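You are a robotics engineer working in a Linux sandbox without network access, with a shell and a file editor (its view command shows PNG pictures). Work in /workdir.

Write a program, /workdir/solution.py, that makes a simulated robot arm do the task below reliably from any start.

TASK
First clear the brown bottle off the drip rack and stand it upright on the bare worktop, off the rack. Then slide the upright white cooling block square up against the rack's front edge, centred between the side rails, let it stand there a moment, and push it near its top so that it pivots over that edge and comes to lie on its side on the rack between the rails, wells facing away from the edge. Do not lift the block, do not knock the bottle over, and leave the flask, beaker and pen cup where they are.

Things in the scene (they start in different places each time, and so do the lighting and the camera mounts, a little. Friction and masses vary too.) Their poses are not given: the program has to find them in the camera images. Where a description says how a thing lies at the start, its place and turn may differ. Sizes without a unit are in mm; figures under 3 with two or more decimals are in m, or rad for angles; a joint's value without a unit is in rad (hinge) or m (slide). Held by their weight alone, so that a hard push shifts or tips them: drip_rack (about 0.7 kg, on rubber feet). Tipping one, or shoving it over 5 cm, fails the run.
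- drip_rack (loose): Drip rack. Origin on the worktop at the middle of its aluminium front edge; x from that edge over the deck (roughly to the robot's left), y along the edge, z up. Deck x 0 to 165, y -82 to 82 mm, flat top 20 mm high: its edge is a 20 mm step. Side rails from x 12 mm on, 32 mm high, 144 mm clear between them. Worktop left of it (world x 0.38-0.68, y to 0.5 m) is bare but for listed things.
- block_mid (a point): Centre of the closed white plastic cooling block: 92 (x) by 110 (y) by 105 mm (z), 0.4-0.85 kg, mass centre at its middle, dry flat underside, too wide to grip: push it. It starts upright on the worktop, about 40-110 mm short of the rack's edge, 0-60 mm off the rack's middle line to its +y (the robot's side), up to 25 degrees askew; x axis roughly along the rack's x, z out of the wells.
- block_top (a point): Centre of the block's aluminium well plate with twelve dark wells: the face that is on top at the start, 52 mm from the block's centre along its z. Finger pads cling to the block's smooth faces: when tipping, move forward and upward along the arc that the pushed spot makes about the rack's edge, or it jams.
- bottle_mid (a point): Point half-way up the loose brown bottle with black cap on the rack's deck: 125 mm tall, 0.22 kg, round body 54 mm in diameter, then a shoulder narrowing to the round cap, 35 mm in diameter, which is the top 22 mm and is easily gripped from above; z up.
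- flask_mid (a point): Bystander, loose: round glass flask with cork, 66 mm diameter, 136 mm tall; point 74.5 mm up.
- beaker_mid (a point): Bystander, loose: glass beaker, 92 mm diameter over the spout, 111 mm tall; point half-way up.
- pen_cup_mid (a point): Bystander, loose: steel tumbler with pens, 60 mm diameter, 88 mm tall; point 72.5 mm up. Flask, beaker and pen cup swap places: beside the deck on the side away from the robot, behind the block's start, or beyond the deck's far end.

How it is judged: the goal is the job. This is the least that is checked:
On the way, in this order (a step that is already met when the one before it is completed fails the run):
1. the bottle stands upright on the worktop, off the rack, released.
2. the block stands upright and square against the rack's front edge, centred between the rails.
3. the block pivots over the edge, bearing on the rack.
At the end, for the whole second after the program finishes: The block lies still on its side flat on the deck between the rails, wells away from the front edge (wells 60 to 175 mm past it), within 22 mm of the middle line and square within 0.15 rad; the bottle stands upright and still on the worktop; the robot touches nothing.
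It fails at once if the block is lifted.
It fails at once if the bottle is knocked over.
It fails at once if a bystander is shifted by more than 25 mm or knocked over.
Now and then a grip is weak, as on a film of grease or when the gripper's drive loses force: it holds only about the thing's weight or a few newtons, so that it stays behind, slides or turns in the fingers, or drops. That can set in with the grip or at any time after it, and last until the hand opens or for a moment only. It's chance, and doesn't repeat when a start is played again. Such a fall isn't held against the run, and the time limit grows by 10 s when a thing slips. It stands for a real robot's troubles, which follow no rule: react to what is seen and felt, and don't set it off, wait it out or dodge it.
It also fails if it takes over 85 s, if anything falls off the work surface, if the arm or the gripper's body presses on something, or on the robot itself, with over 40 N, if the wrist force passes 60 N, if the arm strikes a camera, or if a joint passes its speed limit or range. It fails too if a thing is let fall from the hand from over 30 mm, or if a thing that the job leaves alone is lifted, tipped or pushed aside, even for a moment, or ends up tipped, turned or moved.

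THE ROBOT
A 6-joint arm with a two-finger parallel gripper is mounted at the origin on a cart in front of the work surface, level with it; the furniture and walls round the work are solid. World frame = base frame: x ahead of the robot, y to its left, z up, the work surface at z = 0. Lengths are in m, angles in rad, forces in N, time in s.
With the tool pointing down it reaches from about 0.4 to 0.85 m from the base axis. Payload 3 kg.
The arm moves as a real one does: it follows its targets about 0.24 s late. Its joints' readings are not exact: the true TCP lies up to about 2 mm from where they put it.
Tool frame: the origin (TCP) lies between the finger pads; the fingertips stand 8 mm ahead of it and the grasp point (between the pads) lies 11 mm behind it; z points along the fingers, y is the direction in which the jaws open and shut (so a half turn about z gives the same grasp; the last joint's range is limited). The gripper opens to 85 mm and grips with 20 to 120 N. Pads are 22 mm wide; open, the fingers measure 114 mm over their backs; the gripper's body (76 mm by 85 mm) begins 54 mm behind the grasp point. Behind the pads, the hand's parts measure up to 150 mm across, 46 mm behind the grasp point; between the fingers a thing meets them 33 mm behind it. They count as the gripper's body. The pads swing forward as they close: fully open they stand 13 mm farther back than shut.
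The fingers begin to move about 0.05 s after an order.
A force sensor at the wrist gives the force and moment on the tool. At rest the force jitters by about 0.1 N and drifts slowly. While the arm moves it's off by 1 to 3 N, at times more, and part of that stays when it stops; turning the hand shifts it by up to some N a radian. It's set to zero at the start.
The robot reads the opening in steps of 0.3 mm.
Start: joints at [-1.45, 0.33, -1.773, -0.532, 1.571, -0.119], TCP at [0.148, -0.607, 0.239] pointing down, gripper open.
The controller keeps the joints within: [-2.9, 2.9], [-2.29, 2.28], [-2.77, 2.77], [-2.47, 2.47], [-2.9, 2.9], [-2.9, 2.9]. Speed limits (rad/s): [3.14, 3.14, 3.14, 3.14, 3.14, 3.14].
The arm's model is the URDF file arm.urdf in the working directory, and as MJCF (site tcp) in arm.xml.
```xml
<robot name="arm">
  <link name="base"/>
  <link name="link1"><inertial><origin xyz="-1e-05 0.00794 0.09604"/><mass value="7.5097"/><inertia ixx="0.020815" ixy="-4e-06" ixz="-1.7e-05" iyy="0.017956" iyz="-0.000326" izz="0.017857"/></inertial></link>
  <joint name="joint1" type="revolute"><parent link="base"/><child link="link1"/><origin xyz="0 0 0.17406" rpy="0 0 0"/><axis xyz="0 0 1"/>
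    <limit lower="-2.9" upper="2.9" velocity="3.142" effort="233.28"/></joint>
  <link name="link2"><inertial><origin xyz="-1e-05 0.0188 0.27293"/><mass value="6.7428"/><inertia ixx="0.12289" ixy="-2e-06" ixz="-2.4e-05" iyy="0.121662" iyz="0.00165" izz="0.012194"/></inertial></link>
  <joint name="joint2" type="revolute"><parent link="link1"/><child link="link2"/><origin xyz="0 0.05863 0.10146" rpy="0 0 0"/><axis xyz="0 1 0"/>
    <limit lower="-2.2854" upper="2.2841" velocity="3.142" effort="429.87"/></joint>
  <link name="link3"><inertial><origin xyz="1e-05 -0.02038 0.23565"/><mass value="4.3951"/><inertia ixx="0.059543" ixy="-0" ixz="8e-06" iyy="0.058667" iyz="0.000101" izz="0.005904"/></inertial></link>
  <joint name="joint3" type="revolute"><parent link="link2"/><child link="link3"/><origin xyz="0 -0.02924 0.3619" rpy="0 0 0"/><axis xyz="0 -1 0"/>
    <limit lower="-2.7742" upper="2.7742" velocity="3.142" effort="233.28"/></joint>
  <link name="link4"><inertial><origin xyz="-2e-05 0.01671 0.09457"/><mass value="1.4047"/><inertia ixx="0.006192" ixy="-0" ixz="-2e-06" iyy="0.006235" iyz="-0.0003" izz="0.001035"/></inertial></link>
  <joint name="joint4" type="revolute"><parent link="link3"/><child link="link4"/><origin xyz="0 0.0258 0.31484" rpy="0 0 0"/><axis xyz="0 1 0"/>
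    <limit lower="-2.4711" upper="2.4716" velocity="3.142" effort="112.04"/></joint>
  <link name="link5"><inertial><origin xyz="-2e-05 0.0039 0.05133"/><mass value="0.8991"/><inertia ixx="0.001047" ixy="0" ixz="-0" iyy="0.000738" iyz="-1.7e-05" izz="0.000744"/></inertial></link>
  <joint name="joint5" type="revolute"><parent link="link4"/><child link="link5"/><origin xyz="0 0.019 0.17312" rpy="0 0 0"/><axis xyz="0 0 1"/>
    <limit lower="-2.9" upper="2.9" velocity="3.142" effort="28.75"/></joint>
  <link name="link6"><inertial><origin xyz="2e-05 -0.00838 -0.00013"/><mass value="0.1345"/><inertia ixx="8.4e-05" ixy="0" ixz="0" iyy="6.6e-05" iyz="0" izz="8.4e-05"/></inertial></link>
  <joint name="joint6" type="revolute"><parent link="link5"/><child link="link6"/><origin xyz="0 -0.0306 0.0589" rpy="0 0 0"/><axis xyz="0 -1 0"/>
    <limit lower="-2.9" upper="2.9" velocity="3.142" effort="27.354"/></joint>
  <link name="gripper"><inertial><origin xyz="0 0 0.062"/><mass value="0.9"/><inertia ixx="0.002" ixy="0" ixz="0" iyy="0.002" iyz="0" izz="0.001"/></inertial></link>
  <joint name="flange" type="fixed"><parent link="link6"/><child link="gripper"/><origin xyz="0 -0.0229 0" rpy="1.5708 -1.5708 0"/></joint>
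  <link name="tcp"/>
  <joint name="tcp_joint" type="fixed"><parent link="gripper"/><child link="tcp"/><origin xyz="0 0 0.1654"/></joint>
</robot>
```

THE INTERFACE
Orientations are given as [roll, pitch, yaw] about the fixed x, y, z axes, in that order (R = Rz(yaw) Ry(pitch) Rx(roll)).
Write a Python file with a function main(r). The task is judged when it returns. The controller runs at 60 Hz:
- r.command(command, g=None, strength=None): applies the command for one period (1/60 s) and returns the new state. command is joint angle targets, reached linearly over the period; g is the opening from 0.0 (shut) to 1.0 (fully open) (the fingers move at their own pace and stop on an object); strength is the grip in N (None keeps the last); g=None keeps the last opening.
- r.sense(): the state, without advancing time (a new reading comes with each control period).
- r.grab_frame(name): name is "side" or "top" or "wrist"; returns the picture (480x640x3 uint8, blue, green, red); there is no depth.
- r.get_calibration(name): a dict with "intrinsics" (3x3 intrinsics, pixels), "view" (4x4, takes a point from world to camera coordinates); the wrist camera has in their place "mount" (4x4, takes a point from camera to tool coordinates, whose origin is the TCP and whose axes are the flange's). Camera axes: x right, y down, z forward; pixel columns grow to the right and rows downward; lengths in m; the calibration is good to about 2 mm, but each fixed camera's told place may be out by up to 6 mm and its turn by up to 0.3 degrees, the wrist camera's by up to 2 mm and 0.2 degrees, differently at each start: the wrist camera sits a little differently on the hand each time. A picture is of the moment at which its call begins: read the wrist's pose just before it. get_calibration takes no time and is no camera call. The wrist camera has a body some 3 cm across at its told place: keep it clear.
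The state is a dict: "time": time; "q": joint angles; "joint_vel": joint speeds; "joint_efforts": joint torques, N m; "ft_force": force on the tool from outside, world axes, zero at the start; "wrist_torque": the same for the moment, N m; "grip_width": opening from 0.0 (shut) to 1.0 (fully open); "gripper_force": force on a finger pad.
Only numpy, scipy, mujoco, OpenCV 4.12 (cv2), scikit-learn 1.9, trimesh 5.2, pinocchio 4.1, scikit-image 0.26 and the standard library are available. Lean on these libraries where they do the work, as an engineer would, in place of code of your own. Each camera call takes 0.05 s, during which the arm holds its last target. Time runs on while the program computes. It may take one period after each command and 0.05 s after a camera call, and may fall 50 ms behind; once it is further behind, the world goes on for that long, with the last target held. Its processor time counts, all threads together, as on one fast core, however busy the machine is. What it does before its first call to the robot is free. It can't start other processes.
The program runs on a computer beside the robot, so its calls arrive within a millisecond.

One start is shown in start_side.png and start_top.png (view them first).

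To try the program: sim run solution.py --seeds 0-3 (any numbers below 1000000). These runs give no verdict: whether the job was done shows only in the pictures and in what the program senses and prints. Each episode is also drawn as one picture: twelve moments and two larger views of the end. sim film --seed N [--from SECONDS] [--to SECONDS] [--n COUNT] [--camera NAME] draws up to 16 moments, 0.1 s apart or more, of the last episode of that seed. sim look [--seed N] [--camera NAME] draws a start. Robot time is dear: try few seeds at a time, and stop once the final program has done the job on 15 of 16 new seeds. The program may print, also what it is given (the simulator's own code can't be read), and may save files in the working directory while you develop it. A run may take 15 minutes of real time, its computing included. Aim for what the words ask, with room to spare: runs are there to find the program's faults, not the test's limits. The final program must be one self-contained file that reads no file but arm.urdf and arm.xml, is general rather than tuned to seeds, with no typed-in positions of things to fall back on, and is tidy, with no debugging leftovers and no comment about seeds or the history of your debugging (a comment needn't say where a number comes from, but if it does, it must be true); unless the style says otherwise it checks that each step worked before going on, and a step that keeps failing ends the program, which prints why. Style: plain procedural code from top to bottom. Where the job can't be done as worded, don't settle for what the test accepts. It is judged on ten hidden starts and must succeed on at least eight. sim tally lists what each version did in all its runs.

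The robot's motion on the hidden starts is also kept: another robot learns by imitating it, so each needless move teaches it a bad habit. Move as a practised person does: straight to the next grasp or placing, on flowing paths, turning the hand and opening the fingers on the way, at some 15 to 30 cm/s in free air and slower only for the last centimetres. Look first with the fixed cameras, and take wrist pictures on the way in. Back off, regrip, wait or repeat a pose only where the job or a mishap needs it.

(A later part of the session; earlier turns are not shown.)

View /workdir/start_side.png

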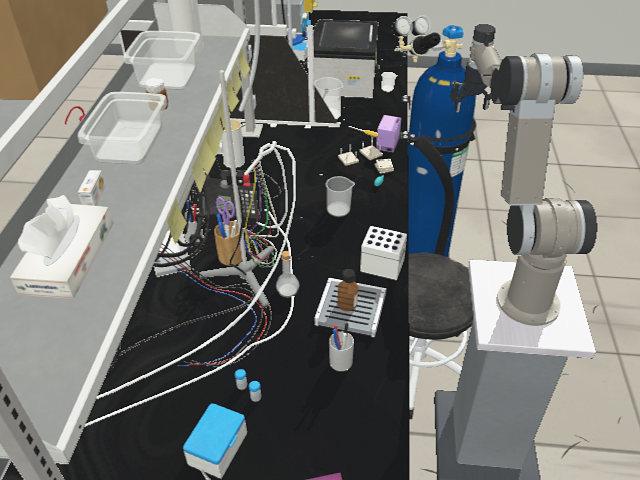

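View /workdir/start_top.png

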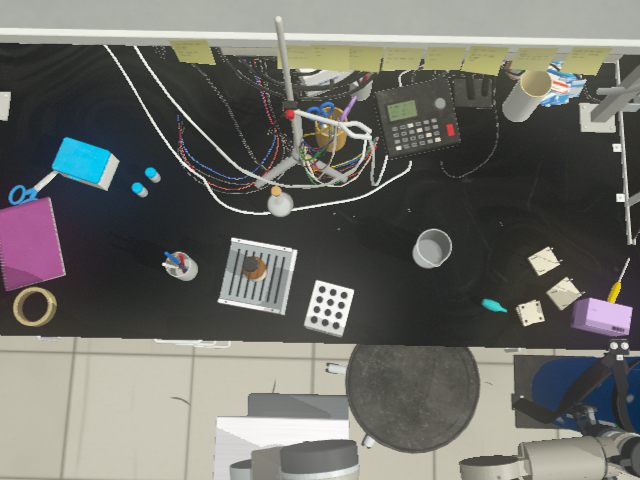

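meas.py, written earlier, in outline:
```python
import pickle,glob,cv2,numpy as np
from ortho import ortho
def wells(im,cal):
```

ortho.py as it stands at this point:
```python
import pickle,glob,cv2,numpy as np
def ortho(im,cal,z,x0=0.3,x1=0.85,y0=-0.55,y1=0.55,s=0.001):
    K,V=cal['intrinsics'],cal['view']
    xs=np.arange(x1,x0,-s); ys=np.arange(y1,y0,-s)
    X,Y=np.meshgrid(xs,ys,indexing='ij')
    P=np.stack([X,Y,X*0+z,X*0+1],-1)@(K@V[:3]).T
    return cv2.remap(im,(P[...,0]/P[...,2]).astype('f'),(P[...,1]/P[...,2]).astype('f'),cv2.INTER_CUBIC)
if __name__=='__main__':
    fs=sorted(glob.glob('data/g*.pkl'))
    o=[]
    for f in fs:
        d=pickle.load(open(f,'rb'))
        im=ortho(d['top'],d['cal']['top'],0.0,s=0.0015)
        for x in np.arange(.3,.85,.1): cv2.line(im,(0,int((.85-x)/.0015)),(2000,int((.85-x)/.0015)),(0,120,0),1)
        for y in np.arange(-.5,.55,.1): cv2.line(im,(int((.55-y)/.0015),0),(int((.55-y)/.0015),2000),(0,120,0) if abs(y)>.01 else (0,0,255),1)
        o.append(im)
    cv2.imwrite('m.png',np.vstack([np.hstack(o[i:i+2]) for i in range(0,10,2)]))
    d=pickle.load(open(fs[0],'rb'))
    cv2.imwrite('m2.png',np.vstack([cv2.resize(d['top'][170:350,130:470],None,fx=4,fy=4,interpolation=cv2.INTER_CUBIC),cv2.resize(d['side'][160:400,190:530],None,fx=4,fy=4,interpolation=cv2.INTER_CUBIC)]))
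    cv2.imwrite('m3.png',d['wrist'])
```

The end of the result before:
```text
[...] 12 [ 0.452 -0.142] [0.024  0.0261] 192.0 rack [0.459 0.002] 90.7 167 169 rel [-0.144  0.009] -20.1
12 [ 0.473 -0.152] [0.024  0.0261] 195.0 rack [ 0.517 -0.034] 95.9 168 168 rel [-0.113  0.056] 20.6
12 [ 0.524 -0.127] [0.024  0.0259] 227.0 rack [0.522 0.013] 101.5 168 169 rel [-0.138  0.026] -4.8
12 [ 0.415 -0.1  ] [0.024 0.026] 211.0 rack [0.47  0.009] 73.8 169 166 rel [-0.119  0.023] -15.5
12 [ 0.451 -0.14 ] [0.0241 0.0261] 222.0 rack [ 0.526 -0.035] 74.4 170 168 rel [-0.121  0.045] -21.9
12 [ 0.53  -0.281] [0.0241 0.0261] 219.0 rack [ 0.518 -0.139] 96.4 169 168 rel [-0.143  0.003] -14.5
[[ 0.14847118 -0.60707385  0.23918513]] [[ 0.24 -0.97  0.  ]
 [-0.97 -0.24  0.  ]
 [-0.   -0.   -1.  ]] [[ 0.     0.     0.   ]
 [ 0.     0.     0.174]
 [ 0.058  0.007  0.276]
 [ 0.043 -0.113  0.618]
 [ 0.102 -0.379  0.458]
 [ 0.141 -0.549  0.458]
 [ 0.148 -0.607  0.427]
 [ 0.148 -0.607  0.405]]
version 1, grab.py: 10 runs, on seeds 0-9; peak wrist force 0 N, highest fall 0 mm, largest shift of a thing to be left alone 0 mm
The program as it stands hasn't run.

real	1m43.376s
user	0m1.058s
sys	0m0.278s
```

```bash
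cd /workdir; cat > meas2.py <<'E'
from meas import *
d=pickle.load(open('data/g845804953.pkl','rb'));cal=d['cal']['top']
sift=cv2.SIFT_create(); k0,d0=sift.detectAndCompute(d['top'],None)
acc=[];out=[]
for s in list(range(1,7))+list(range(10,50)):
    im=cv2.imread(f'pics/look_{s}.png')
    k,dd=sift.detectAndCompute(im,None)
    ms=[a for a,b in cv2.BFMatcher().knnMatch(dd,d0,k=2) if a.distance<.7*b.distance and 60<k0[a.trainIdx].pt[1]<340]
    H,_=cv2.findHomography(np.float32([k[a.queryIdx].pt for a in ms]),np.float32([k0[a.trainIdx].pt for a in ms]),cv2.RANSAC,1.5)
    im=cv2.warpPerspective(im,H,(640,480),flags=cv2.INTER_CUBIC); out.append(im)
    try:
        W=wells(im,cal); c=W[:,:2].mean(0)
        u,s_,vt=np.linalg.svd(W[:,:2]-c); x=vt[1]*np.sign(vt[1][1]); yb=np.arctan2(x[1],x[0])
        rc,ya,w,h=rack(im,cal)
    except Exception as e: print(s,'fail');continue
    R=np.array([[np.cos(ya),-np.sin(ya)],[np.sin(ya),np.cos(ya)]]); o=rc-R[:,0]*.0825
    print(s,len(W),c.round(3),'r',np.hypot(*c).round(3),'rack',o.round(3),np.degrees(ya).round(1),'rel',((c-o)@R).round(3),np.degrees(yb-ya).round(1))
    X,Y=np.meshgrid(np.arange(.45,-.5,-.001),np.arange(-.3,.2,.001))
    P=np.stack([X,Y],-1)@R.T+o
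    P=np.concatenate([P,X[...,None]*0+.04,X[...,None]*0+1],-1)@(cal['intrinsics']@cal['view'][:3]).T
    acc.append(cv2.remap(im,(P[...,0]/P[...,2]).astype('f'),(P[...,1]/P[...,2]).astype('f'),1))
pickle.dump((out,cal),open('looks.pkl','wb'))
a=np.array(acc); im=np.vstack([a.max(0),np.clip(a.mean(0)*2,0,255).astype('u1')])
for x in range(50,950,100): cv2.line(im,(x,0),(x,1000),(0,0,255) if x==450 else (0,150,0))
for y in range(0,1000,100): cv2.line(im,(0,y),(950,y),(0,0,255) if y%500==300 else (0,150,0))
cv2.imwrite('m.png',im)
E
python meas2.py
```

View /workdir/m.png

```text
1 12 [ 0.53  -0.131] r 0.546 rack [0.527 0.009] 100.4 rel [-0.139  0.023] -5.5
2 12 [ 0.45  -0.142] r 0.472 rack [ 0.525 -0.04 ] 74.3 rel [-0.119  0.044] -21.8
3 12 [ 0.46 -0.22] r 0.51 rack [ 0.487 -0.07 ] 89.6 rel [-0.15   0.027] -16.5
4 12 [ 0.424 -0.1  ] r 0.436 rack [0.48  0.008] 73.9 rel [-0.12   0.024] -15.6
5 12 [ 0.53  -0.173] r 0.558 rack [ 0.526 -0.033] 101.4 rel [-0.138  0.023] -4.2
6 12 [ 0.448 -0.19 ] r 0.486 rack [ 0.498 -0.1  ] 83.2 rel [-0.095  0.039] -8.9
10 12 [ 0.473 -0.182] r 0.507 rack [ 0.489 -0.055] 96.9 rel [-0.124  0.031] -6.0
11 12 [ 0.53  -0.172] r 0.557 rack [ 0.543 -0.051] 98.1 rel [-0.118  0.031] 10.3
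12 fail
13 12 [ 0.442 -0.17 ] r 0.474 rack [ 0.459 -0.052] 82.2 rel [-0.12  0.  ] 15.7
14 12 [ 0.426 -0.245] r 0.492 rack [ 0.468 -0.105] 82.6 rel [-0.144  0.023] 5.9
15 fail
16 fail
17 12 [ 0.421 -0.204] r 0.468 rack [ 0.432 -0.072] 87.8 rel [-0.132  0.006] 23.6
18 12 [ 0.505 -0.193] r 0.541 rack [ 0.534 -0.045] 95.8 rel [-0.145  0.043] 2.3
19 12 [ 0.448 -0.299] r 0.539 rack [ 0.505 -0.17 ] 92.3 rel [-0.127  0.062] 16.3
20 12 [ 0.439 -0.151] r 0.465 rack [ 0.519 -0.052] 75.1 rel [-0.117  0.052] -13.9
21 12 [ 0.463 -0.094] r 0.473 rack [0.46  0.028] 99.8 rel [-0.121  0.018] -9.1
22 12 [ 0.41  -0.189] r 0.452 rack [ 0.44  -0.034] 82.9 rel [-0.157  0.011] 13.5
23 12 [ 0.504 -0.173] r 0.533 rack [ 0.529 -0.064] 93.7 rel [-0.108  0.032] -16.6
24 12 [ 0.46  -0.186] r 0.496 rack [ 0.522 -0.095] 81.5 rel [-0.1    0.048] -15.1
25 12 [ 0.434 -0.173] r 0.467 rack [ 0.499 -0.068] 72.1 rel [-0.12   0.029] 3.5
26 fail
27 12 [ 0.418 -0.196] r 0.462 rack [ 0.469 -0.086] 89.6 rel [-0.11  0.05] -19.4
28 12 [ 0.472 -0.221] r 0.521 rack [ 0.481 -0.106] 86.1 rel [-0.116  0.   ] -16.8
29 12 [ 0.425 -0.185] r 0.463 rack [ 0.5   -0.081] 81.3 rel [-0.114  0.059] 7.8
30 12 [ 0.423 -0.206] r 0.471 rack [ 0.468 -0.093] 79.3 rel [-0.119  0.023] 2.3
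31 12 [ 0.42  -0.244] r 0.486 rack [ 0.462 -0.129] 83.7 rel [-0.12  0.03] -5.2
32 12 [ 0.545 -0.283] r 0.614 rack [ 0.516 -0.136] 101.0 rel [-0.15 -0.  ] 20.5
33 12 [ 0.456 -0.238] r 0.514 rack [ 0.497 -0.126] 83.7 rel [-0.116  0.029] 17.4
34 12 [ 0.499 -0.178] r 0.53 rack [ 0.537 -0.071] 82.8 rel [-0.111  0.024] -11.7
35 12 [ 0.492 -0.214] r 0.536 rack [ 0.492 -0.114] 91.1 rel [-0.099  0.002] -0.8
36 12 [ 0.419 -0.219] r 0.473 rack [ 0.486 -0.108] 81.2 rel [-0.12   0.048] -13.4
37 12 [ 0.435 -0.165] r 0.465 rack [ 0.465 -0.043] 84.3 rel [-0.124  0.018] -13.2
38 12 [ 0.489 -0.213] r 0.534 rack [ 0.512 -0.06 ] 98.7 rel [-0.147  0.046] -21.5
39 12 [ 0.492 -0.196] r 0.529 rack [ 0.541 -0.043] 93.2 rel [-0.15   0.057] 13.2
40 12 [ 0.49  -0.195] r 0.527 rack [ 0.49  -0.073] 97.9 rel [-0.121  0.016] -11.1
41 12 [ 0.482 -0.267] r 0.551 rack [ 0.503 -0.113] 101.6 rel [-0.146  0.051] -8.2
42 12 [ 0.45  -0.164] r 0.479 rack [ 0.477 -0.014] 95.4 rel [-0.147  0.041] -0.2
43 12 [ 0.474 -0.143] r 0.496 rack [ 0.512 -0.016] 99.8 rel [-0.119  0.059] 11.0
44 12 [ 0.45  -0.268] r 0.524 rack [ 0.513 -0.131] 82.3 rel [-0.144  0.045] -0.5
45 12 [ 0.479 -0.15 ] r 0.503 rack [ 0.525 -0.03 ] 93.1 rel [-0.117  0.052] 1.7
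46 12 [ 0.449 -0.081] r 0.456 rack [0.447 0.036] 90.6 rel [-0.117 -0.001] 24.2
[ WARN:0@5.108] global loadsave.cpp:275 findDecoder imread_('pics/look_47.png'): can't open/read file: check file path/integrity
Traceback (most recent call last):
  File "/workdir/meas2.py", line 7, in <module>
    k,dd=sift.detectAndCompute(im,None)
         ~~~~~~~~~~~~~~~~~~~~~^^^^^^^^^
cv2.error: OpenCV(4.12.0) /io/opencv/modules/features2d/src/sift.dispatch.cpp:512: error: (-5:Bad argument) image is empty or has incorrect depth (!=CV_8U) in function 'detectAndCompute'
```

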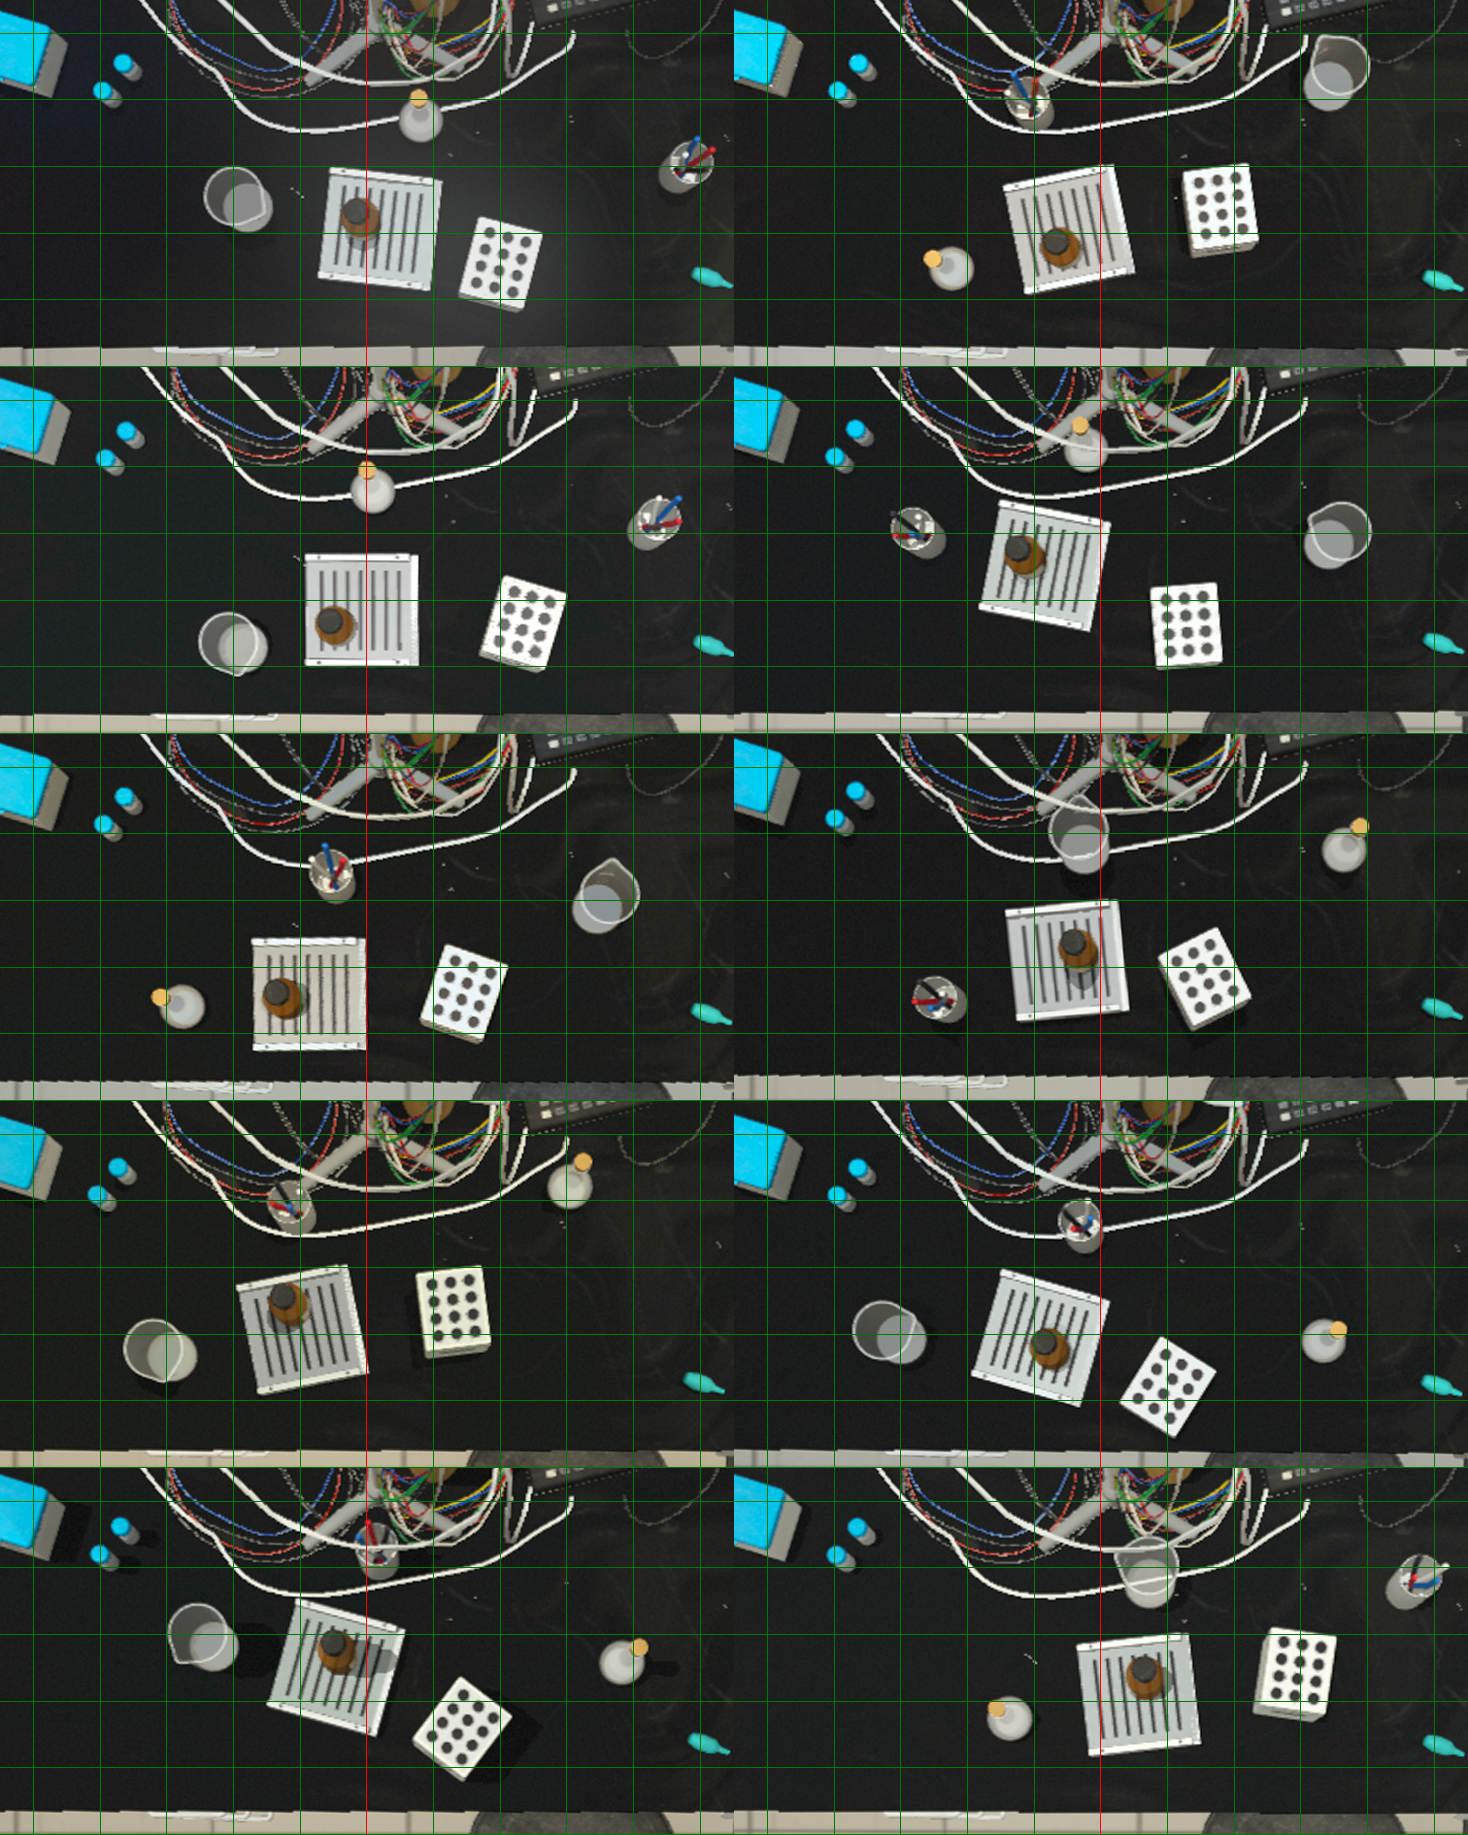

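```bash
cd /workdir; ls pics | tr '\n' ' '; sim look --seed 47 --camera top; sed -i 's/range(10,50)/range(10,47)/' meas2.py; python meas2.py >/dev/null; python -c "
import cv2,numpy as np
cv2.imwrite('m2.png',np.vstack([np.hstack([cv2.resize(cv2.imread(f'pics/look_{s}.png')[150:360,120:480],None,fx=2,fy=2) for s in p]) for p in ((12,15),(16,26))]))"
```

View /workdir/m.png

View /workdir/m2.png

```text
look_1.png look_10.png look_11.png look_12.png look_13.png look_14.png look_15.png look_16.png look_17.png look_18.png look_19.png look_2.png look_20.png look_21.png look_22.png look_23.png look_24.png look_25.png look_26.png look_27.png look_28.png look_29.png look_3.png look_30.png look_31.png look_32.png look_33.png look_34.png look_35.png look_36.png look_37.png look_38.png look_39.png look_4.png look_40.png look_41.png look_42.png look_43.png look_44.png look_45.png look_46.png look_5.png look_6.png look_7.png look_8.png look_9.png picture: /workdir/pics/look_47.png
```

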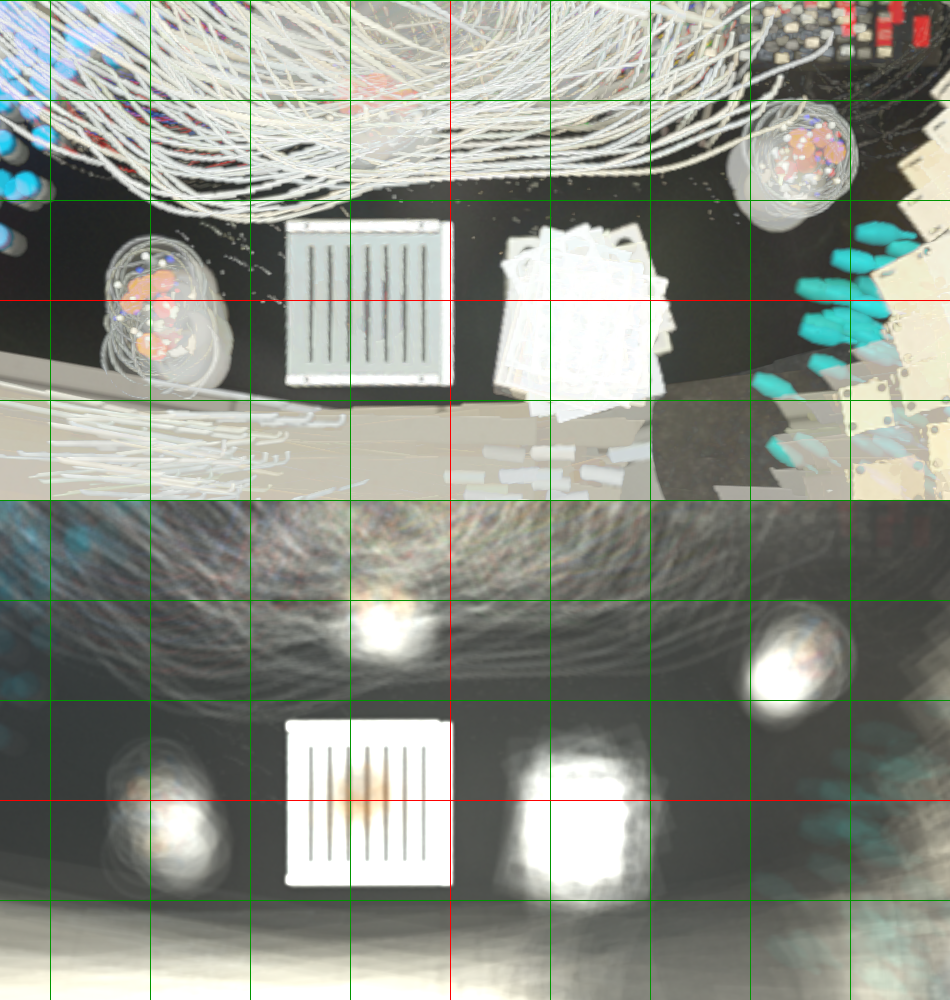

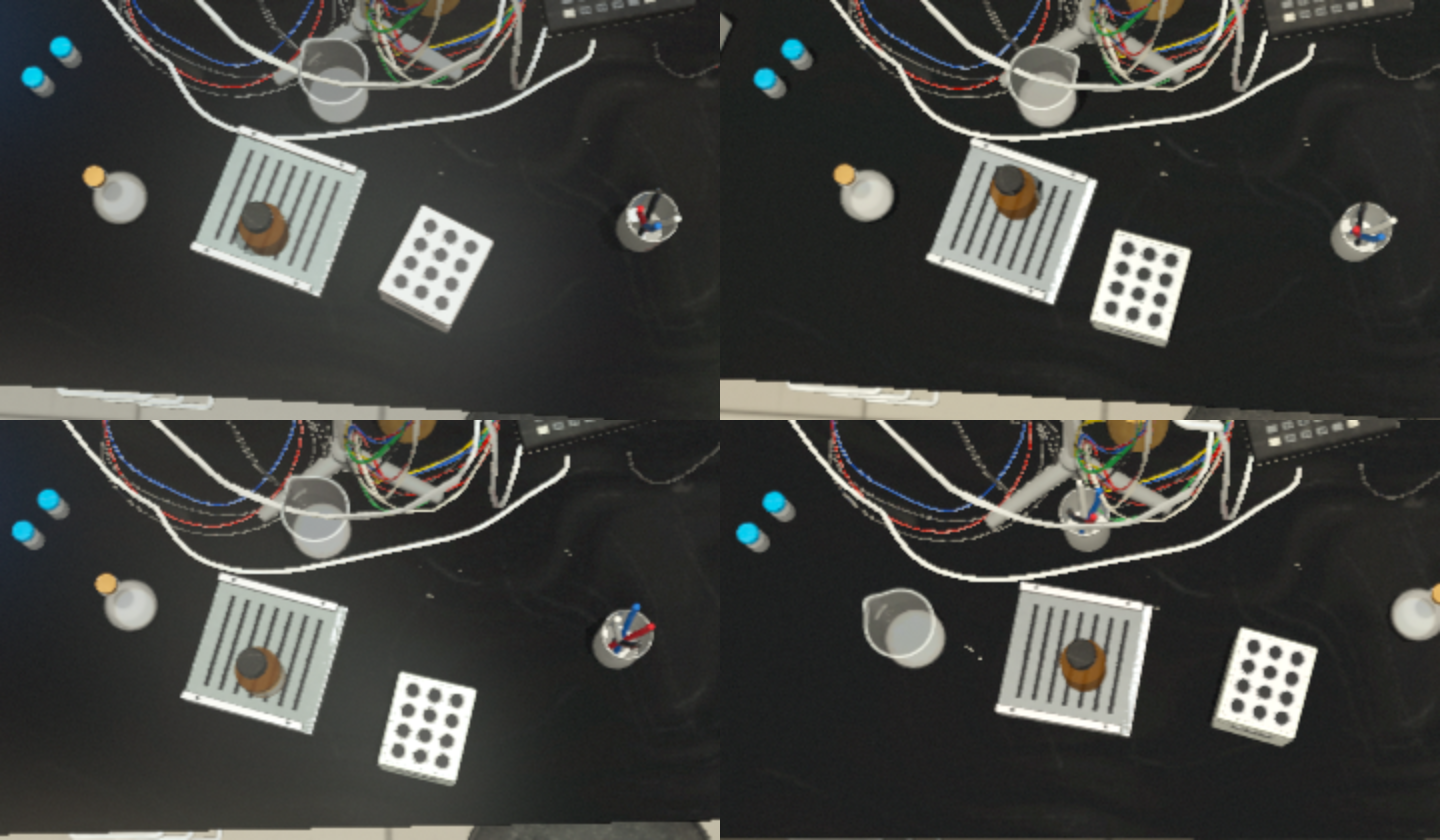

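```bash
cd /workdir; cat > reach.py <<'E'
import numpy as np
from scipy.optimize import minimize
C=np.array([[46,55],[46,-55],[-46,55],[-46,-55.]])
def wrench(k,kap,shift):
    v=np.stack([1-kap[:,None]*C[:,1],k[:,None]+kap[:,None]*C[:,0]],-1); v/=np.linalg.norm(v,axis=-1,keepdims=True)
    w=np.ones((len(k),4))/4
    for _ in range(2):
        f=(v*w[...,None]).sum(1); w=.25*(1+shift*(f[:,:1]*C[:,0]/46**2+f[:,1:]*C[:,1]/55**2))
    f=(v*w[...,None]).sum(1); t=((C[:,0]*v[...,1]-C[:,1]*v[...,0])*w).sum(1)
    return f[:,1]/f[:,0], -(t+46*f[:,1])/f[:,0]
N=10
def roll(z,gap,sk):
    k,kap,L=z[:N],z[N:2*N]/50,z[-1]*100; ds=L/N
    ps=sk+np.r_[0,np.cumsum(kap*ds)]; pm=(ps[1:]+ps[:-1])/2
    x=-gap-46*np.cos(sk)-55*abs(np.sin(sk))+np.r_[0,np.cumsum(ds*(np.cos(pm)-k*np.sin(pm)))]
    return x,np.sum(ds*(np.sin(pm)+k*np.cos(pm))),ps,k,kap
def best(gap,sk,mu,w,shift):
    def ineq(z):
        x,y,ps,k,kap=roll(z,gap,sk); a,b=wrench(k,kap,shift)
        return np.r_[mu-a,mu+a,(w-b)/50,(w+b)/50,(-x-46*np.cos(ps)-55*np.sin(ps))/50,(-x-46*np.cos(ps)+55*np.sin(ps))/50]
    def eq(z):
        x,y,ps,_,_=roll(z,gap,sk); return [(x[-1]+49)/50,ps[-1]]
    r=minimize(lambda z:roll(z,gap,sk)[1]/50,np.r_[np.zeros(2*N),gap/100],constraints=[dict(type='ineq',fun=ineq),dict(type='eq',fun=eq)],method='SLSQP')
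    return -r.fun*50,np.degrees(roll(r.x,gap,sk)[2].min())
for mu,w,sh in((.5,38,15),(.7,42,15),(1,47,12)):
    print(mu,w,sh)
    for gap in (40,60,80,105): print(gap,['%3.0f(%3.0f)'%best(gap,np.radians(s),mu,w,sh) for s in (-25,-12,0,12,25)])
E
python reach.py
```

```text
0.5 38 15
40 [' 58(-33)', ' 47(-23)', ' 22( -7)', ' 16( -3)', '  3(  0)']
60 [' 55(-34)', ' 76(-32)', ' 29(-14)', ' 29( -7)', ' 13(  0)']
80 ['8107(-199)', ' 95(-38)', '-167(  0)', ' 29(-10)', '-30( -9)']
105 ['12197(-799)', '-63512(-29537)', '1869(-1047)', ' 79(-44)', '151425(-100429)']
0.7 42 15
40 ['118(-42)', ' 42(-17)', ' 29( -6)', ' 22(  0)', '  6(  0)']
60 ['2841(-163)', ' 89(-30)', ' 48(-12)', ' 37( -5)', ' 21(  0)']
80 ['142(-50)', '1251(-143)', ' 73(-21)', ' 57(-14)', ' 47(-21)']
105 ['74895(-910)', '962044(-548)', '1326879(-1681)', '567(-123)', ' 58(-19)']
1 47 12
40 ['323758(-205)', ' 73(-18)', ' 38( -2)', ' 30(  0)', ' 12(  0)']
60 ['154192(-400)', '554(-47)', ' 62(-10)', ' 51( -5)', ' 32(  0)']
80 ['108053(-3222)', '259759(-64483)', ' 98(-21)', ' 78(-14)', '138( 25)']
105 ['1674541(-31409)', '48525(-4733)', '-2399634(-1209843912)', '173359(-269)', '1251(-84)']
```

```bash
cd /workdir; cat > solution.py <<'E'
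"""Clear the bottle off the drip rack, slide the cooling block to the rack's edge, tip it onto the deck.

A thing's pose is (x, y, yaw) on the worktop. A hand pose is (x, y, z, heading, lean): the TCP's
place, the direction of the tool's x axis (the camera's side), and how far the fingers point
forward of straight down.
"""
from collections import deque
from types import SimpleNamespace

import cv2
import mujoco
import numpy as np
from scipy.optimize import minimize
from scipy.spatial.transform import Rotation

cv2.setNumThreads(1)

# Things (m)
DECK_LENGTH, DECK_HALF_WIDTH, DECK_Z, RAIL_Z = 0.165, 0.082, 0.020, 0.032
SLOT_X, SLOT_HALF_LENGTH = np.linspace(0.0265, 0.1385, 7), 0.057
BLOCK_HALF_X, BLOCK_HALF_Y, BLOCK_HEIGHT = 0.046, 0.055, 0.105
WELLS = np.array([(0.024 * i, 0.026 * j) for i in (-1, 0, 1) for j in (-1.5, -0.5, 0.5, 1.5)])
WELL_RADIUS = 0.008
BOTTLE_RADIUS, SHOULDER_Z, CAP_RADIUS, CAP_Z, BOTTLE_HEIGHT = 0.027, 0.080, 0.0175, 0.103, 0.125
BARE_X, BARE_Y_MAX = (0.38, 0.68), 0.5

# Hand and motion
MAX_OPENING, PAD_HALF_WIDTH, PAD_THICKNESS = 0.085, 0.011, 0.007
PERIOD = 1 / 60
SMOOTHING = np.hanning(24)[1:-1] / np.hanning(24).sum()
TURN_RADIUS = 0.16                    # counts a turn of the hand as a length of path
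FAST, NEAR, PUSH, TOUCH, CREEP = 0.28, 0.14, 0.06, 0.04, 0.010     # m/s
TRAVEL_Z = 0.19                       # fingertips well above every thing on the worktop
MIN_REACH = 0.42

# How each face of the block is pushed; "turn" is the push's direction in the block's frame.
BACK = SimpleNamespace(turn=0.0, depth=BLOCK_HALF_X, opening=0.074, lean=0.38, height=0.042)
NEAR_SIDE = SimpleNamespace(turn=-np.pi / 2, depth=BLOCK_HALF_Y, opening=0.058, lean=0.06, height=0.072)
FAR_SIDE = SimpleNamespace(turn=np.pi / 2, depth=BLOCK_HALF_Y, opening=0.058, lean=0.06, height=0.072)
STANDOFF = 0.012
PAD_FRICTION = 0.7
TIP_HEIGHT = 0.086
MIN_SCORE = 0.3
TRIES = 3


class StepFailed(Exception):
    """A step of the job could not be done."""


# ---------------------------------------------------------------- plane geometry

def direction(angle):
    return np.array([np.cos(angle), np.sin(angle)])


def to_world(frame, pose):
    """The pose, given in `frame`, in the frame that `frame` is given in."""
    xy = frame[:2] + pose[0] * direction(frame[2]) + pose[1] * direction(frame[2] + np.pi / 2)
    return np.array([*xy, frame[2] + pose[2]])


def to_local(frame, pose):
    """The inverse of to_world."""
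    offset = pose[:2] - frame[:2]
    return np.array([offset @ direction(frame[2]), offset @ direction(frame[2] + np.pi / 2), pose[2] - frame[2]])


def edge_gap(block_in_rack):
    """Distance from the rack's front edge to the block's nearest corner."""
    x, yaw = block_in_rack[..., 0], block_in_rack[..., 2]
    return -x - BLOCK_HALF_X * np.cos(yaw) - BLOCK_HALF_Y * np.abs(np.sin(yaw))


# ---------------------------------------------------------------- arm

def forward(arm, q):
    """The tool's 4x4 pose at joint angles q."""
    arm.data.qpos[:] = q
    mujoco.mj_kinematics(arm.model, arm.data)
    tool = np.eye(4)
    tool[:3, :3], tool[:3, 3] = arm.data.site_xmat[0].reshape(3, 3), arm.data.site_xpos[0]
    return tool


def inverse(arm, pose, q):
    """Joint angles for a hand pose, by Newton steps from the nearby q."""
    rotation = Rotation.from_euler("xyz", [np.pi, -pose[4], pose[3]]).as_matrix()
    jacobian = np.zeros((6, 6))
    for _ in range(2):
        tool = forward(arm, q)
        mujoco.mj_comPos(arm.model, arm.data)
        mujoco.mj_jacSite(arm.model, arm.data, jacobian[:3], jacobian[3:], 0)
        error = np.r_[pose[:3] - tool[:3, 3], cv2.Rodrigues(rotation @ tool[:3, :3].T)[0].ravel()]
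        q = q + np.linalg.solve(jacobian.T @ jacobian + 1e-5 * np.eye(6), jacobian.T @ error)
    return q


def hand_pose(arm):
    """The hand's measured pose."""
    tool = forward(arm, arm.state["q"])
    heading = np.arctan2(tool[0, 1], -tool[1, 1])
    heading += 2 * np.pi * np.round((arm.aim[3] - heading) / (2 * np.pi))
    return np.array([*tool[:3, 3], heading, np.arctan2(tool[2, 0], -tool[2, 2])])


def connect(r):
    model = mujoco.MjModel.from_xml_path("arm.xml")
    arm = SimpleNamespace(r=r, model=model, data=mujoco.MjData(model), aim=np.zeros(5), opening=MAX_OPENING,
                          strength=40.0, forces=deque(maxlen=5))
    arm.state = r.sense()
    arm.q = np.array(arm.state["q"])
    arm.forces.append(arm.state["ft_force"])
    halt(arm)
    return arm


def halt(arm):
    """Drop whatever motion is still under way and aim at where the hand is."""
    arm.aim = hand_pose(arm)
    arm.trail = deque([arm.aim] * len(SMOOTHING), maxlen=len(SMOOTHING))


def step(arm):
    """One control period. The arm gets a running mean of the aims, which rounds corners, starts and stops."""
    arm.trail.append(arm.aim)
    arm.q = inverse(arm, SMOOTHING @ np.array(arm.trail), arm.q)
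    arm.state = arm.r.command(arm.q, g=arm.opening / MAX_OPENING, strength=arm.strength)
    arm.forces.append(arm.state["ft_force"])


def move(arm, goal, speed, until=None):
    """Run the aim straight to goal; the hand trails it, so that moves in a row flow together.

    Returns True if until() cut the move short.
    """
    start, change = arm.aim, np.asarray(goal) - arm.aim
    length = max(np.linalg.norm(change[:3]), TURN_RADIUS * np.linalg.norm(change[3:]))
    count = max(1, round(length / speed / PERIOD))
    for i in range(1, count + 1):
        arm.aim = start + change * i / count
        step(arm)
        if until and until():
            return True
    return False


def wait(arm, seconds, until=None):
    """Keep the aim for a time. Returns True if until() ended the wait."""
    for _ in range(round(seconds / PERIOD)):
        step(arm)
        if until and until():
            return True
    return False


def arrive(arm, within=0.0015):
    """Let the hand catch up with its aim."""
    wait(arm, 1.0, lambda: np.linalg.norm(hand_pose(arm)[:3] - arm.aim[:3]) < within)


def at_height(pose, z):
    return np.array([pose[0], pose[1], z, pose[3], pose[4]])


def force(arm):
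    return np.mean(arm.forces, axis=0)


def opening(arm):
    return arm.state["grip_width"] * MAX_OPENING


def fingertip_lead(width):
    """How far the fingertips stand ahead of the TCP at this opening."""
    return 0.008 - 0.013 * (width / MAX_OPENING) ** 2


# ---------------------------------------------------------------- vision
# A pattern is an array of point pairs in a thing's own frame. Each pair straddles an edge, the
# first point on its bright side. A thing is found where its pattern gives the most contrast.

def look(arm, camera):
    calibration = arm.r.get_calibration(camera)
    if camera == "wrist":
        to_camera = np.linalg.inv(forward(arm, arm.r.sense()["q"]) @ calibration["mount"])
    else:
        to_camera = np.array(calibration["view"])
    image = arm.r.grab_frame(camera)
    intrinsics = np.array(calibration["intrinsics"])
    return SimpleNamespace(image=image, projection=intrinsics @ to_camera[:3], focal=intrinsics[0, 0],
                           eye=np.linalg.inv(to_camera)[:3, 3])


def project(view, points, poses):
    """Pixel columns and rows, [pose, point], of a thing's points at each of its poses."""
    cos, sin = np.cos(poses[:, 2]), np.sin(poses[:, 2])
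    placing = np.tile(np.eye(4), (len(poses), 1, 1))
    placing[:, 0, 0], placing[:, 0, 1], placing[:, 1, 0], placing[:, 1, 1] = cos, -sin, sin, cos
    placing[:, :2, 3] = poses[:, :2]
    matrices = np.float32(view.projection @ placing).reshape(-1, 4)
    pixels = (matrices @ np.float32(np.c_[points, np.ones(len(points))]).T).reshape(len(poses), 3, -1)
    return pixels[:, 0] / pixels[:, 2], pixels[:, 1] / pixels[:, 2]


def brightness(view):
    return np.float32(cv2.cvtColor(view.image, cv2.COLOR_BGR2GRAY)) / 100


def brownness(view):
    blue, _, red = cv2.split(np.float32(view.image))
    return np.clip(3 * (red - blue) / (red + blue + 40), 0, 1.5)


def match(view, channel, pattern, guess, span, spacing=0.004):
    """The best pose within span (x, y, yaw) of guess, and its score: 0 for no contrast, 1 at most."""
    u, v = (c.reshape(-1, 2) for c in project(view, pattern.reshape(-1, 3), guess[None]))
    height, width = channel.shape
    pattern = pattern[((u > 15) & (u < width - 15) & (v > 15) & (v < height - 15)).all(axis=1)]
    if len(pattern) < 12:
        return guess, 0.0
    distance = np.linalg.norm(view.eye - [*guess[:2], pattern[..., 2].mean()])
    channel = cv2.GaussianBlur(channel, (0, 0), 0.4 * spacing * view.focal / distance)

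    def scores(poses, pairs):
        values = cv2.remap(channel, *project(view, pairs.reshape(-1, 3), poses), cv2.INTER_LINEAR,
                           borderMode=cv2.BORDER_REPLICATE)
        return np.tanh(values[:, ::2] - values[:, 1::2]).mean(axis=1)

    cell = np.array([spacing, spacing, spacing / 0.06])
    axes = [np.arange(-n, n + 1) for n in np.round(np.array(span) / cell)]
    grid = guess + np.stack(np.meshgrid(*axes), axis=-1).reshape(-1, 3) * cell
    sparse = pattern[::3] if len(grid) > 2000 else pattern
    best = grid[np.concatenate([scores(part, sparse) for part in np.array_split(grid, len(grid) // 2000 + 1)]).argmax()]
    cell = cell * (np.array(span) > 0)
    fit = minimize(lambda d: -scores((best + d * cell)[None], pattern)[0], np.zeros(3), method="Nelder-Mead",
                   options=dict(initial_simplex=np.r_[np.zeros((1, 3)), 0.4 * np.eye(3)], xatol=0.02, maxfev=80))
    return best + fit.x * cell, -fit.fun


def edge_pairs(start, end, count, bright, dark):
    """Pairs along a straight edge; bright and dark are their points' offsets from it."""
    return np.linspace(start, end, count)[:, None] + np.array([bright, dark])


def rack_outline(margin):
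    x, y = np.array([margin, 0, 0]), np.array([0, margin, 0])
    rails = [edge_pairs((0.02, s * DECK_HALF_WIDTH, RAIL_Z), (0.155, s * DECK_HALF_WIDTH, RAIL_Z), 15, -s * y, s * y)
             for s in (-1, 1)]
    ends = [edge_pairs((end, -0.07, DECK_Z), (end, 0.07, DECK_Z), 12, s * x, -s * x)
            for end, s in ((0, 1), (DECK_LENGTH, -1))]
    return np.concatenate(rails + ends)


def rack_pattern():
    slots = [edge_pairs((x, -0.05, DECK_Z), (x, 0.05, DECK_Z), 5, (side, 0, 0), (0, 0, 0))
             for x in SLOT_X for side in (-0.005, 0.005)]
    return np.concatenate(slots + [rack_outline(0.002)])


def well_pattern():
    """The wells' rims on the upright block, about the middle of its underside."""
    spokes = direction(np.arange(8) * np.pi / 4).T
    radii = WELL_RADIUS + np.array([[0.0025], [-0.0025]])
    pairs = (WELLS[:, None, None] + spokes[:, None] * radii).reshape(-1, 2, 2)
    return np.concatenate([pairs, np.full((len(pairs), 2, 1), BLOCK_HEIGHT)], axis=-1)


def lying_well_pattern():
    """The wells' rims on the block lying on the deck, about the point under the middle of the well plate."""
    x, y, _ = np.moveaxis(well_pattern(), -1, 0)
    return np.stack([np.zeros_like(x), y, DECK_Z + BLOCK_HALF_X - x], axis=-1)


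def bottle_pattern(view, xy, base):
    """The borders of the brown that this camera sees of a bottle standing near xy at height base."""
    spokes = direction(np.arange(24) * np.pi / 12).T
    to_eye = view.eye[:2] - xy

    def ring(facing, radius, z, margin):
        return np.array([[(*(radius + m) * s, base + z) for m in (margin, -margin)] for s in spokes[facing]]).reshape(-1, 2, 3)

    ahead = spokes @ to_eye
    rings = [ring(ahead > CAP_RADIUS, CAP_RADIUS, CAP_Z, 0.002),
             ring(ahead <= CAP_RADIUS, CAP_RADIUS, BOTTLE_HEIGHT, 0.002),
             ring(ahead <= BOTTLE_RADIUS, BOTTLE_RADIUS, SHOULDER_Z, -0.002),
             ring(ahead > BOTTLE_RADIUS, BOTTLE_RADIUS, 0.002, -0.002)]
    if np.linalg.norm(to_eye) > 0.3:
        flanks = np.argsort(np.abs(ahead))[:2]
        rings += [ring(flanks, BOTTLE_RADIUS, z, -0.002) for z in np.linspace(0.01, 0.07, 7)]
    return np.concatenate(rings)


def find_rack(view, guess, reach=0.008):
    return match(view, brightness(view), rack_pattern(), guess, (reach, reach, 0.04), 0.003)


def find_block(view, guess, reach=0.012, turn=0.07):
    return match(view, brightness(view), well_pattern(), guess, (reach, reach, turn))


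def find_bottle(view, xy, base, reach):
    channel = brownness(view)
    for span in (reach, 0.004):
        pose, score = match(view, channel, bottle_pattern(view, xy, base), np.r_[xy, 0], (span, span, 0))
        xy = pose[:2]
    return xy, score


def seen(what, result):
    pose, score = result
    print(what, np.round(pose, 4), round(score, 2))
    if score < MIN_SCORE:
        raise StepFailed(f"cannot see the {what} (score {score:.2f})")
    return pose


def survey(top):
    """Rack, block and bottle from the top camera, searching the worktop in front of the arm."""
    ahead = np.array([np.mean(BARE_X), 0, np.pi / 2])
    rough, _ = match(top, brightness(top), rack_outline(0.007), ahead, (0.16, 0.3, 0.5), 0.010)
    rack = seen("rack", find_rack(top, rough))
    block = seen("block", find_block(top, to_world(rack, (-0.13, 0.03, 0)), 0.07, 0.55))
    bottle = seen("bottle", find_bottle(top, to_world(rack, (DECK_LENGTH / 2, 0, 0))[:2], DECK_Z, 0.08))
    return rack, block, bottle


def free_spot(top, rack, bottle):
    """A near place on the bare worktop with room around it and a clear straight way from the bottle."""
    cell = 0.004
    xs, ys = np.arange(BARE_X[0] - 0.1, BARE_X[1] + 0.1, cell), np.arange(rack[1] - 0.1, BARE_Y_MAX + 0.1, cell)
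    points = np.stack(np.meshgrid(xs, ys, indexing="ij"), axis=-1)
    u, v = project(top, np.c_[points.reshape(-1, 2), np.zeros(len(xs) * len(ys))], np.zeros((1, 3)))
    plan = cv2.remap(top.image, u.reshape(len(xs), -1), v.reshape(len(xs), -1), cv2.INTER_LINEAR).max(axis=2)
    along = (points - rack[:2]) @ direction(rack[2])
    across = (points - rack[:2]) @ direction(rack[2] + np.pi / 2)
    from_rack = np.hypot(np.maximum(np.abs(along - DECK_LENGTH / 2) - DECK_LENGTH / 2, 0),
                         np.maximum(np.abs(across) - DECK_HALF_WIDTH, 0))
    bare = ((points[..., 0] > BARE_X[0]) & (points[..., 0] < BARE_X[1]) & (points[..., 1] < BARE_Y_MAX)
            & (along > DECK_LENGTH))

    taken = (plan > cv2.medianBlur(plan, 5)[bare].mean() * 0 + np.median(plan[bare]) + 35) & (from_rack > 0.012)
    count, labels, stats, _ = cv2.connectedComponentsWithStats(np.uint8(taken))
    taken &= stats[labels, cv2.CC_STAT_AREA] > 12           # specks of dust are no obstacle
    room = cv2.distanceTransform(np.uint8(~taken), cv2.DIST_L2, 5) * cell - BOTTLE_RADIUS

    usable = bare & (np.linalg.norm(points, axis=-1) > MIN_REACH) & (from_rack > BOTTLE_RADIUS + 0.025) & (room > 0.012)
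    spots = points[usable]
    if not len(spots):
        raise StepFailed("no free place for the bottle")
    ways = bottle + np.linspace(0.3, 1, 24)[:, None, None] * (spots - bottle)
    index = np.round((ways - points[0, 0]) / cell).astype(int)
    clearance = room[index[..., 0], index[..., 1]].min(axis=0)
    best = np.argmax(np.minimum(clearance, 0.035) - 0.06 * np.linalg.norm(spots - bottle, axis=1))
    print('spot', spots[best], clearance[best])
    if clearance[best] < 0.008:
        raise StepFailed("no clear way for the bottle")
    return spots[best]
E
cat > vtest.py <<'E'
import pickle,glob,time,cv2,numpy as np,io,contextlib
from types import SimpleNamespace as NS
import solution as S
def mk(im,cal):
    V=cal['view'];K=cal['intrinsics'];return NS(image=im,projection=K@V[:3],focal=K[0,0],eye=np.linalg.inv(V)[:3,3])
def draw(im,v,pat,pose,z):
    u,w=S.project(v,pat.mean(1),np.array([pose]))
    for a,b in zip(u[0],w[0]): cv2.circle(im,(int((a+.5)*z),int((b+.5)*z)),1,(0,0,255),-1)
if __name__=='__main__':
  vs=[mk(d['top'],d['cal']['top']) for d in (pickle.load(open(f,'rb')) for f in sorted(glob.glob('data/g*.pkl')))]
  ims,cal=pickle.load(open('looks.pkl','rb')); vs+=[mk(i,cal) for i in ims[6:]]
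  out=[]
  for v in vs:
    t=time.process_time(); b=io.StringIO()
    with contextlib.redirect_stdout(b):
        try:
            rack,block,bottle=S.survey(v); t1=time.process_time(); spot=S.free_spot(v,rack,bottle)
        except S.StepFailed as e: print('FAIL',e); spot=bottle
    print(b.getvalue().replace('\n',' '),round(t1-t,3),round(time.process_time()-t1,3))
    z=1;im=v.image.copy()
    draw(im,v,S.rack_outline(.001),rack,z);draw(im,v,S.well_pattern()[::8],block,z)
    u,w=S.project(v,np.array([[*bottle,.145],[*spot,0]]),np.zeros((1,3)));p=np.c_[u[0],w[0]].round().astype(int)
    cv2.line(im,tuple(p[0]),tuple(p[1]),(0,255,0));cv2.circle(im,tuple(p[1]),11,(0,255,0))
    out.append(im[185:350,110:420])
  cv2.imwrite('m.png',np.vstack([np.hstack(out[i:i+5]) for i in range(0,50,5)]))
E
python vtest.py
```

View /workdir/m.png

```text
Traceback (most recent call last):
  File "/workdir/vtest.py", line 17, in <module>
    rack,block,bottle=S.survey(v); t1=time.process_time(); spot=S.free_spot(v,rack,bottle)
                      ~~~~~~~~^^^
  File "/workdir/solution.py", line 324, in survey
    bottle = seen("bottle", find_bottle(top, to_world(rack, (DECK_LENGTH / 2, 0, 0))[:2], DECK_Z, 0.08))
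  File "/workdir/solution.py", line 314, in seen
    raise StepFailed(f"cannot see the {what} (score {score:.2f})")
solution.StepFailed: cannot see the bottle (score 0.23)

During handling of the above exception, another exception occurred:

Traceback (most recent call last):
  File "/workdir/vtest.py", line 18, in <module>
    except S.StepFailed as e: print('FAIL',e); spot=bottle
                                                    ^^^^^^
NameError: name 'bottle' is not defined
```

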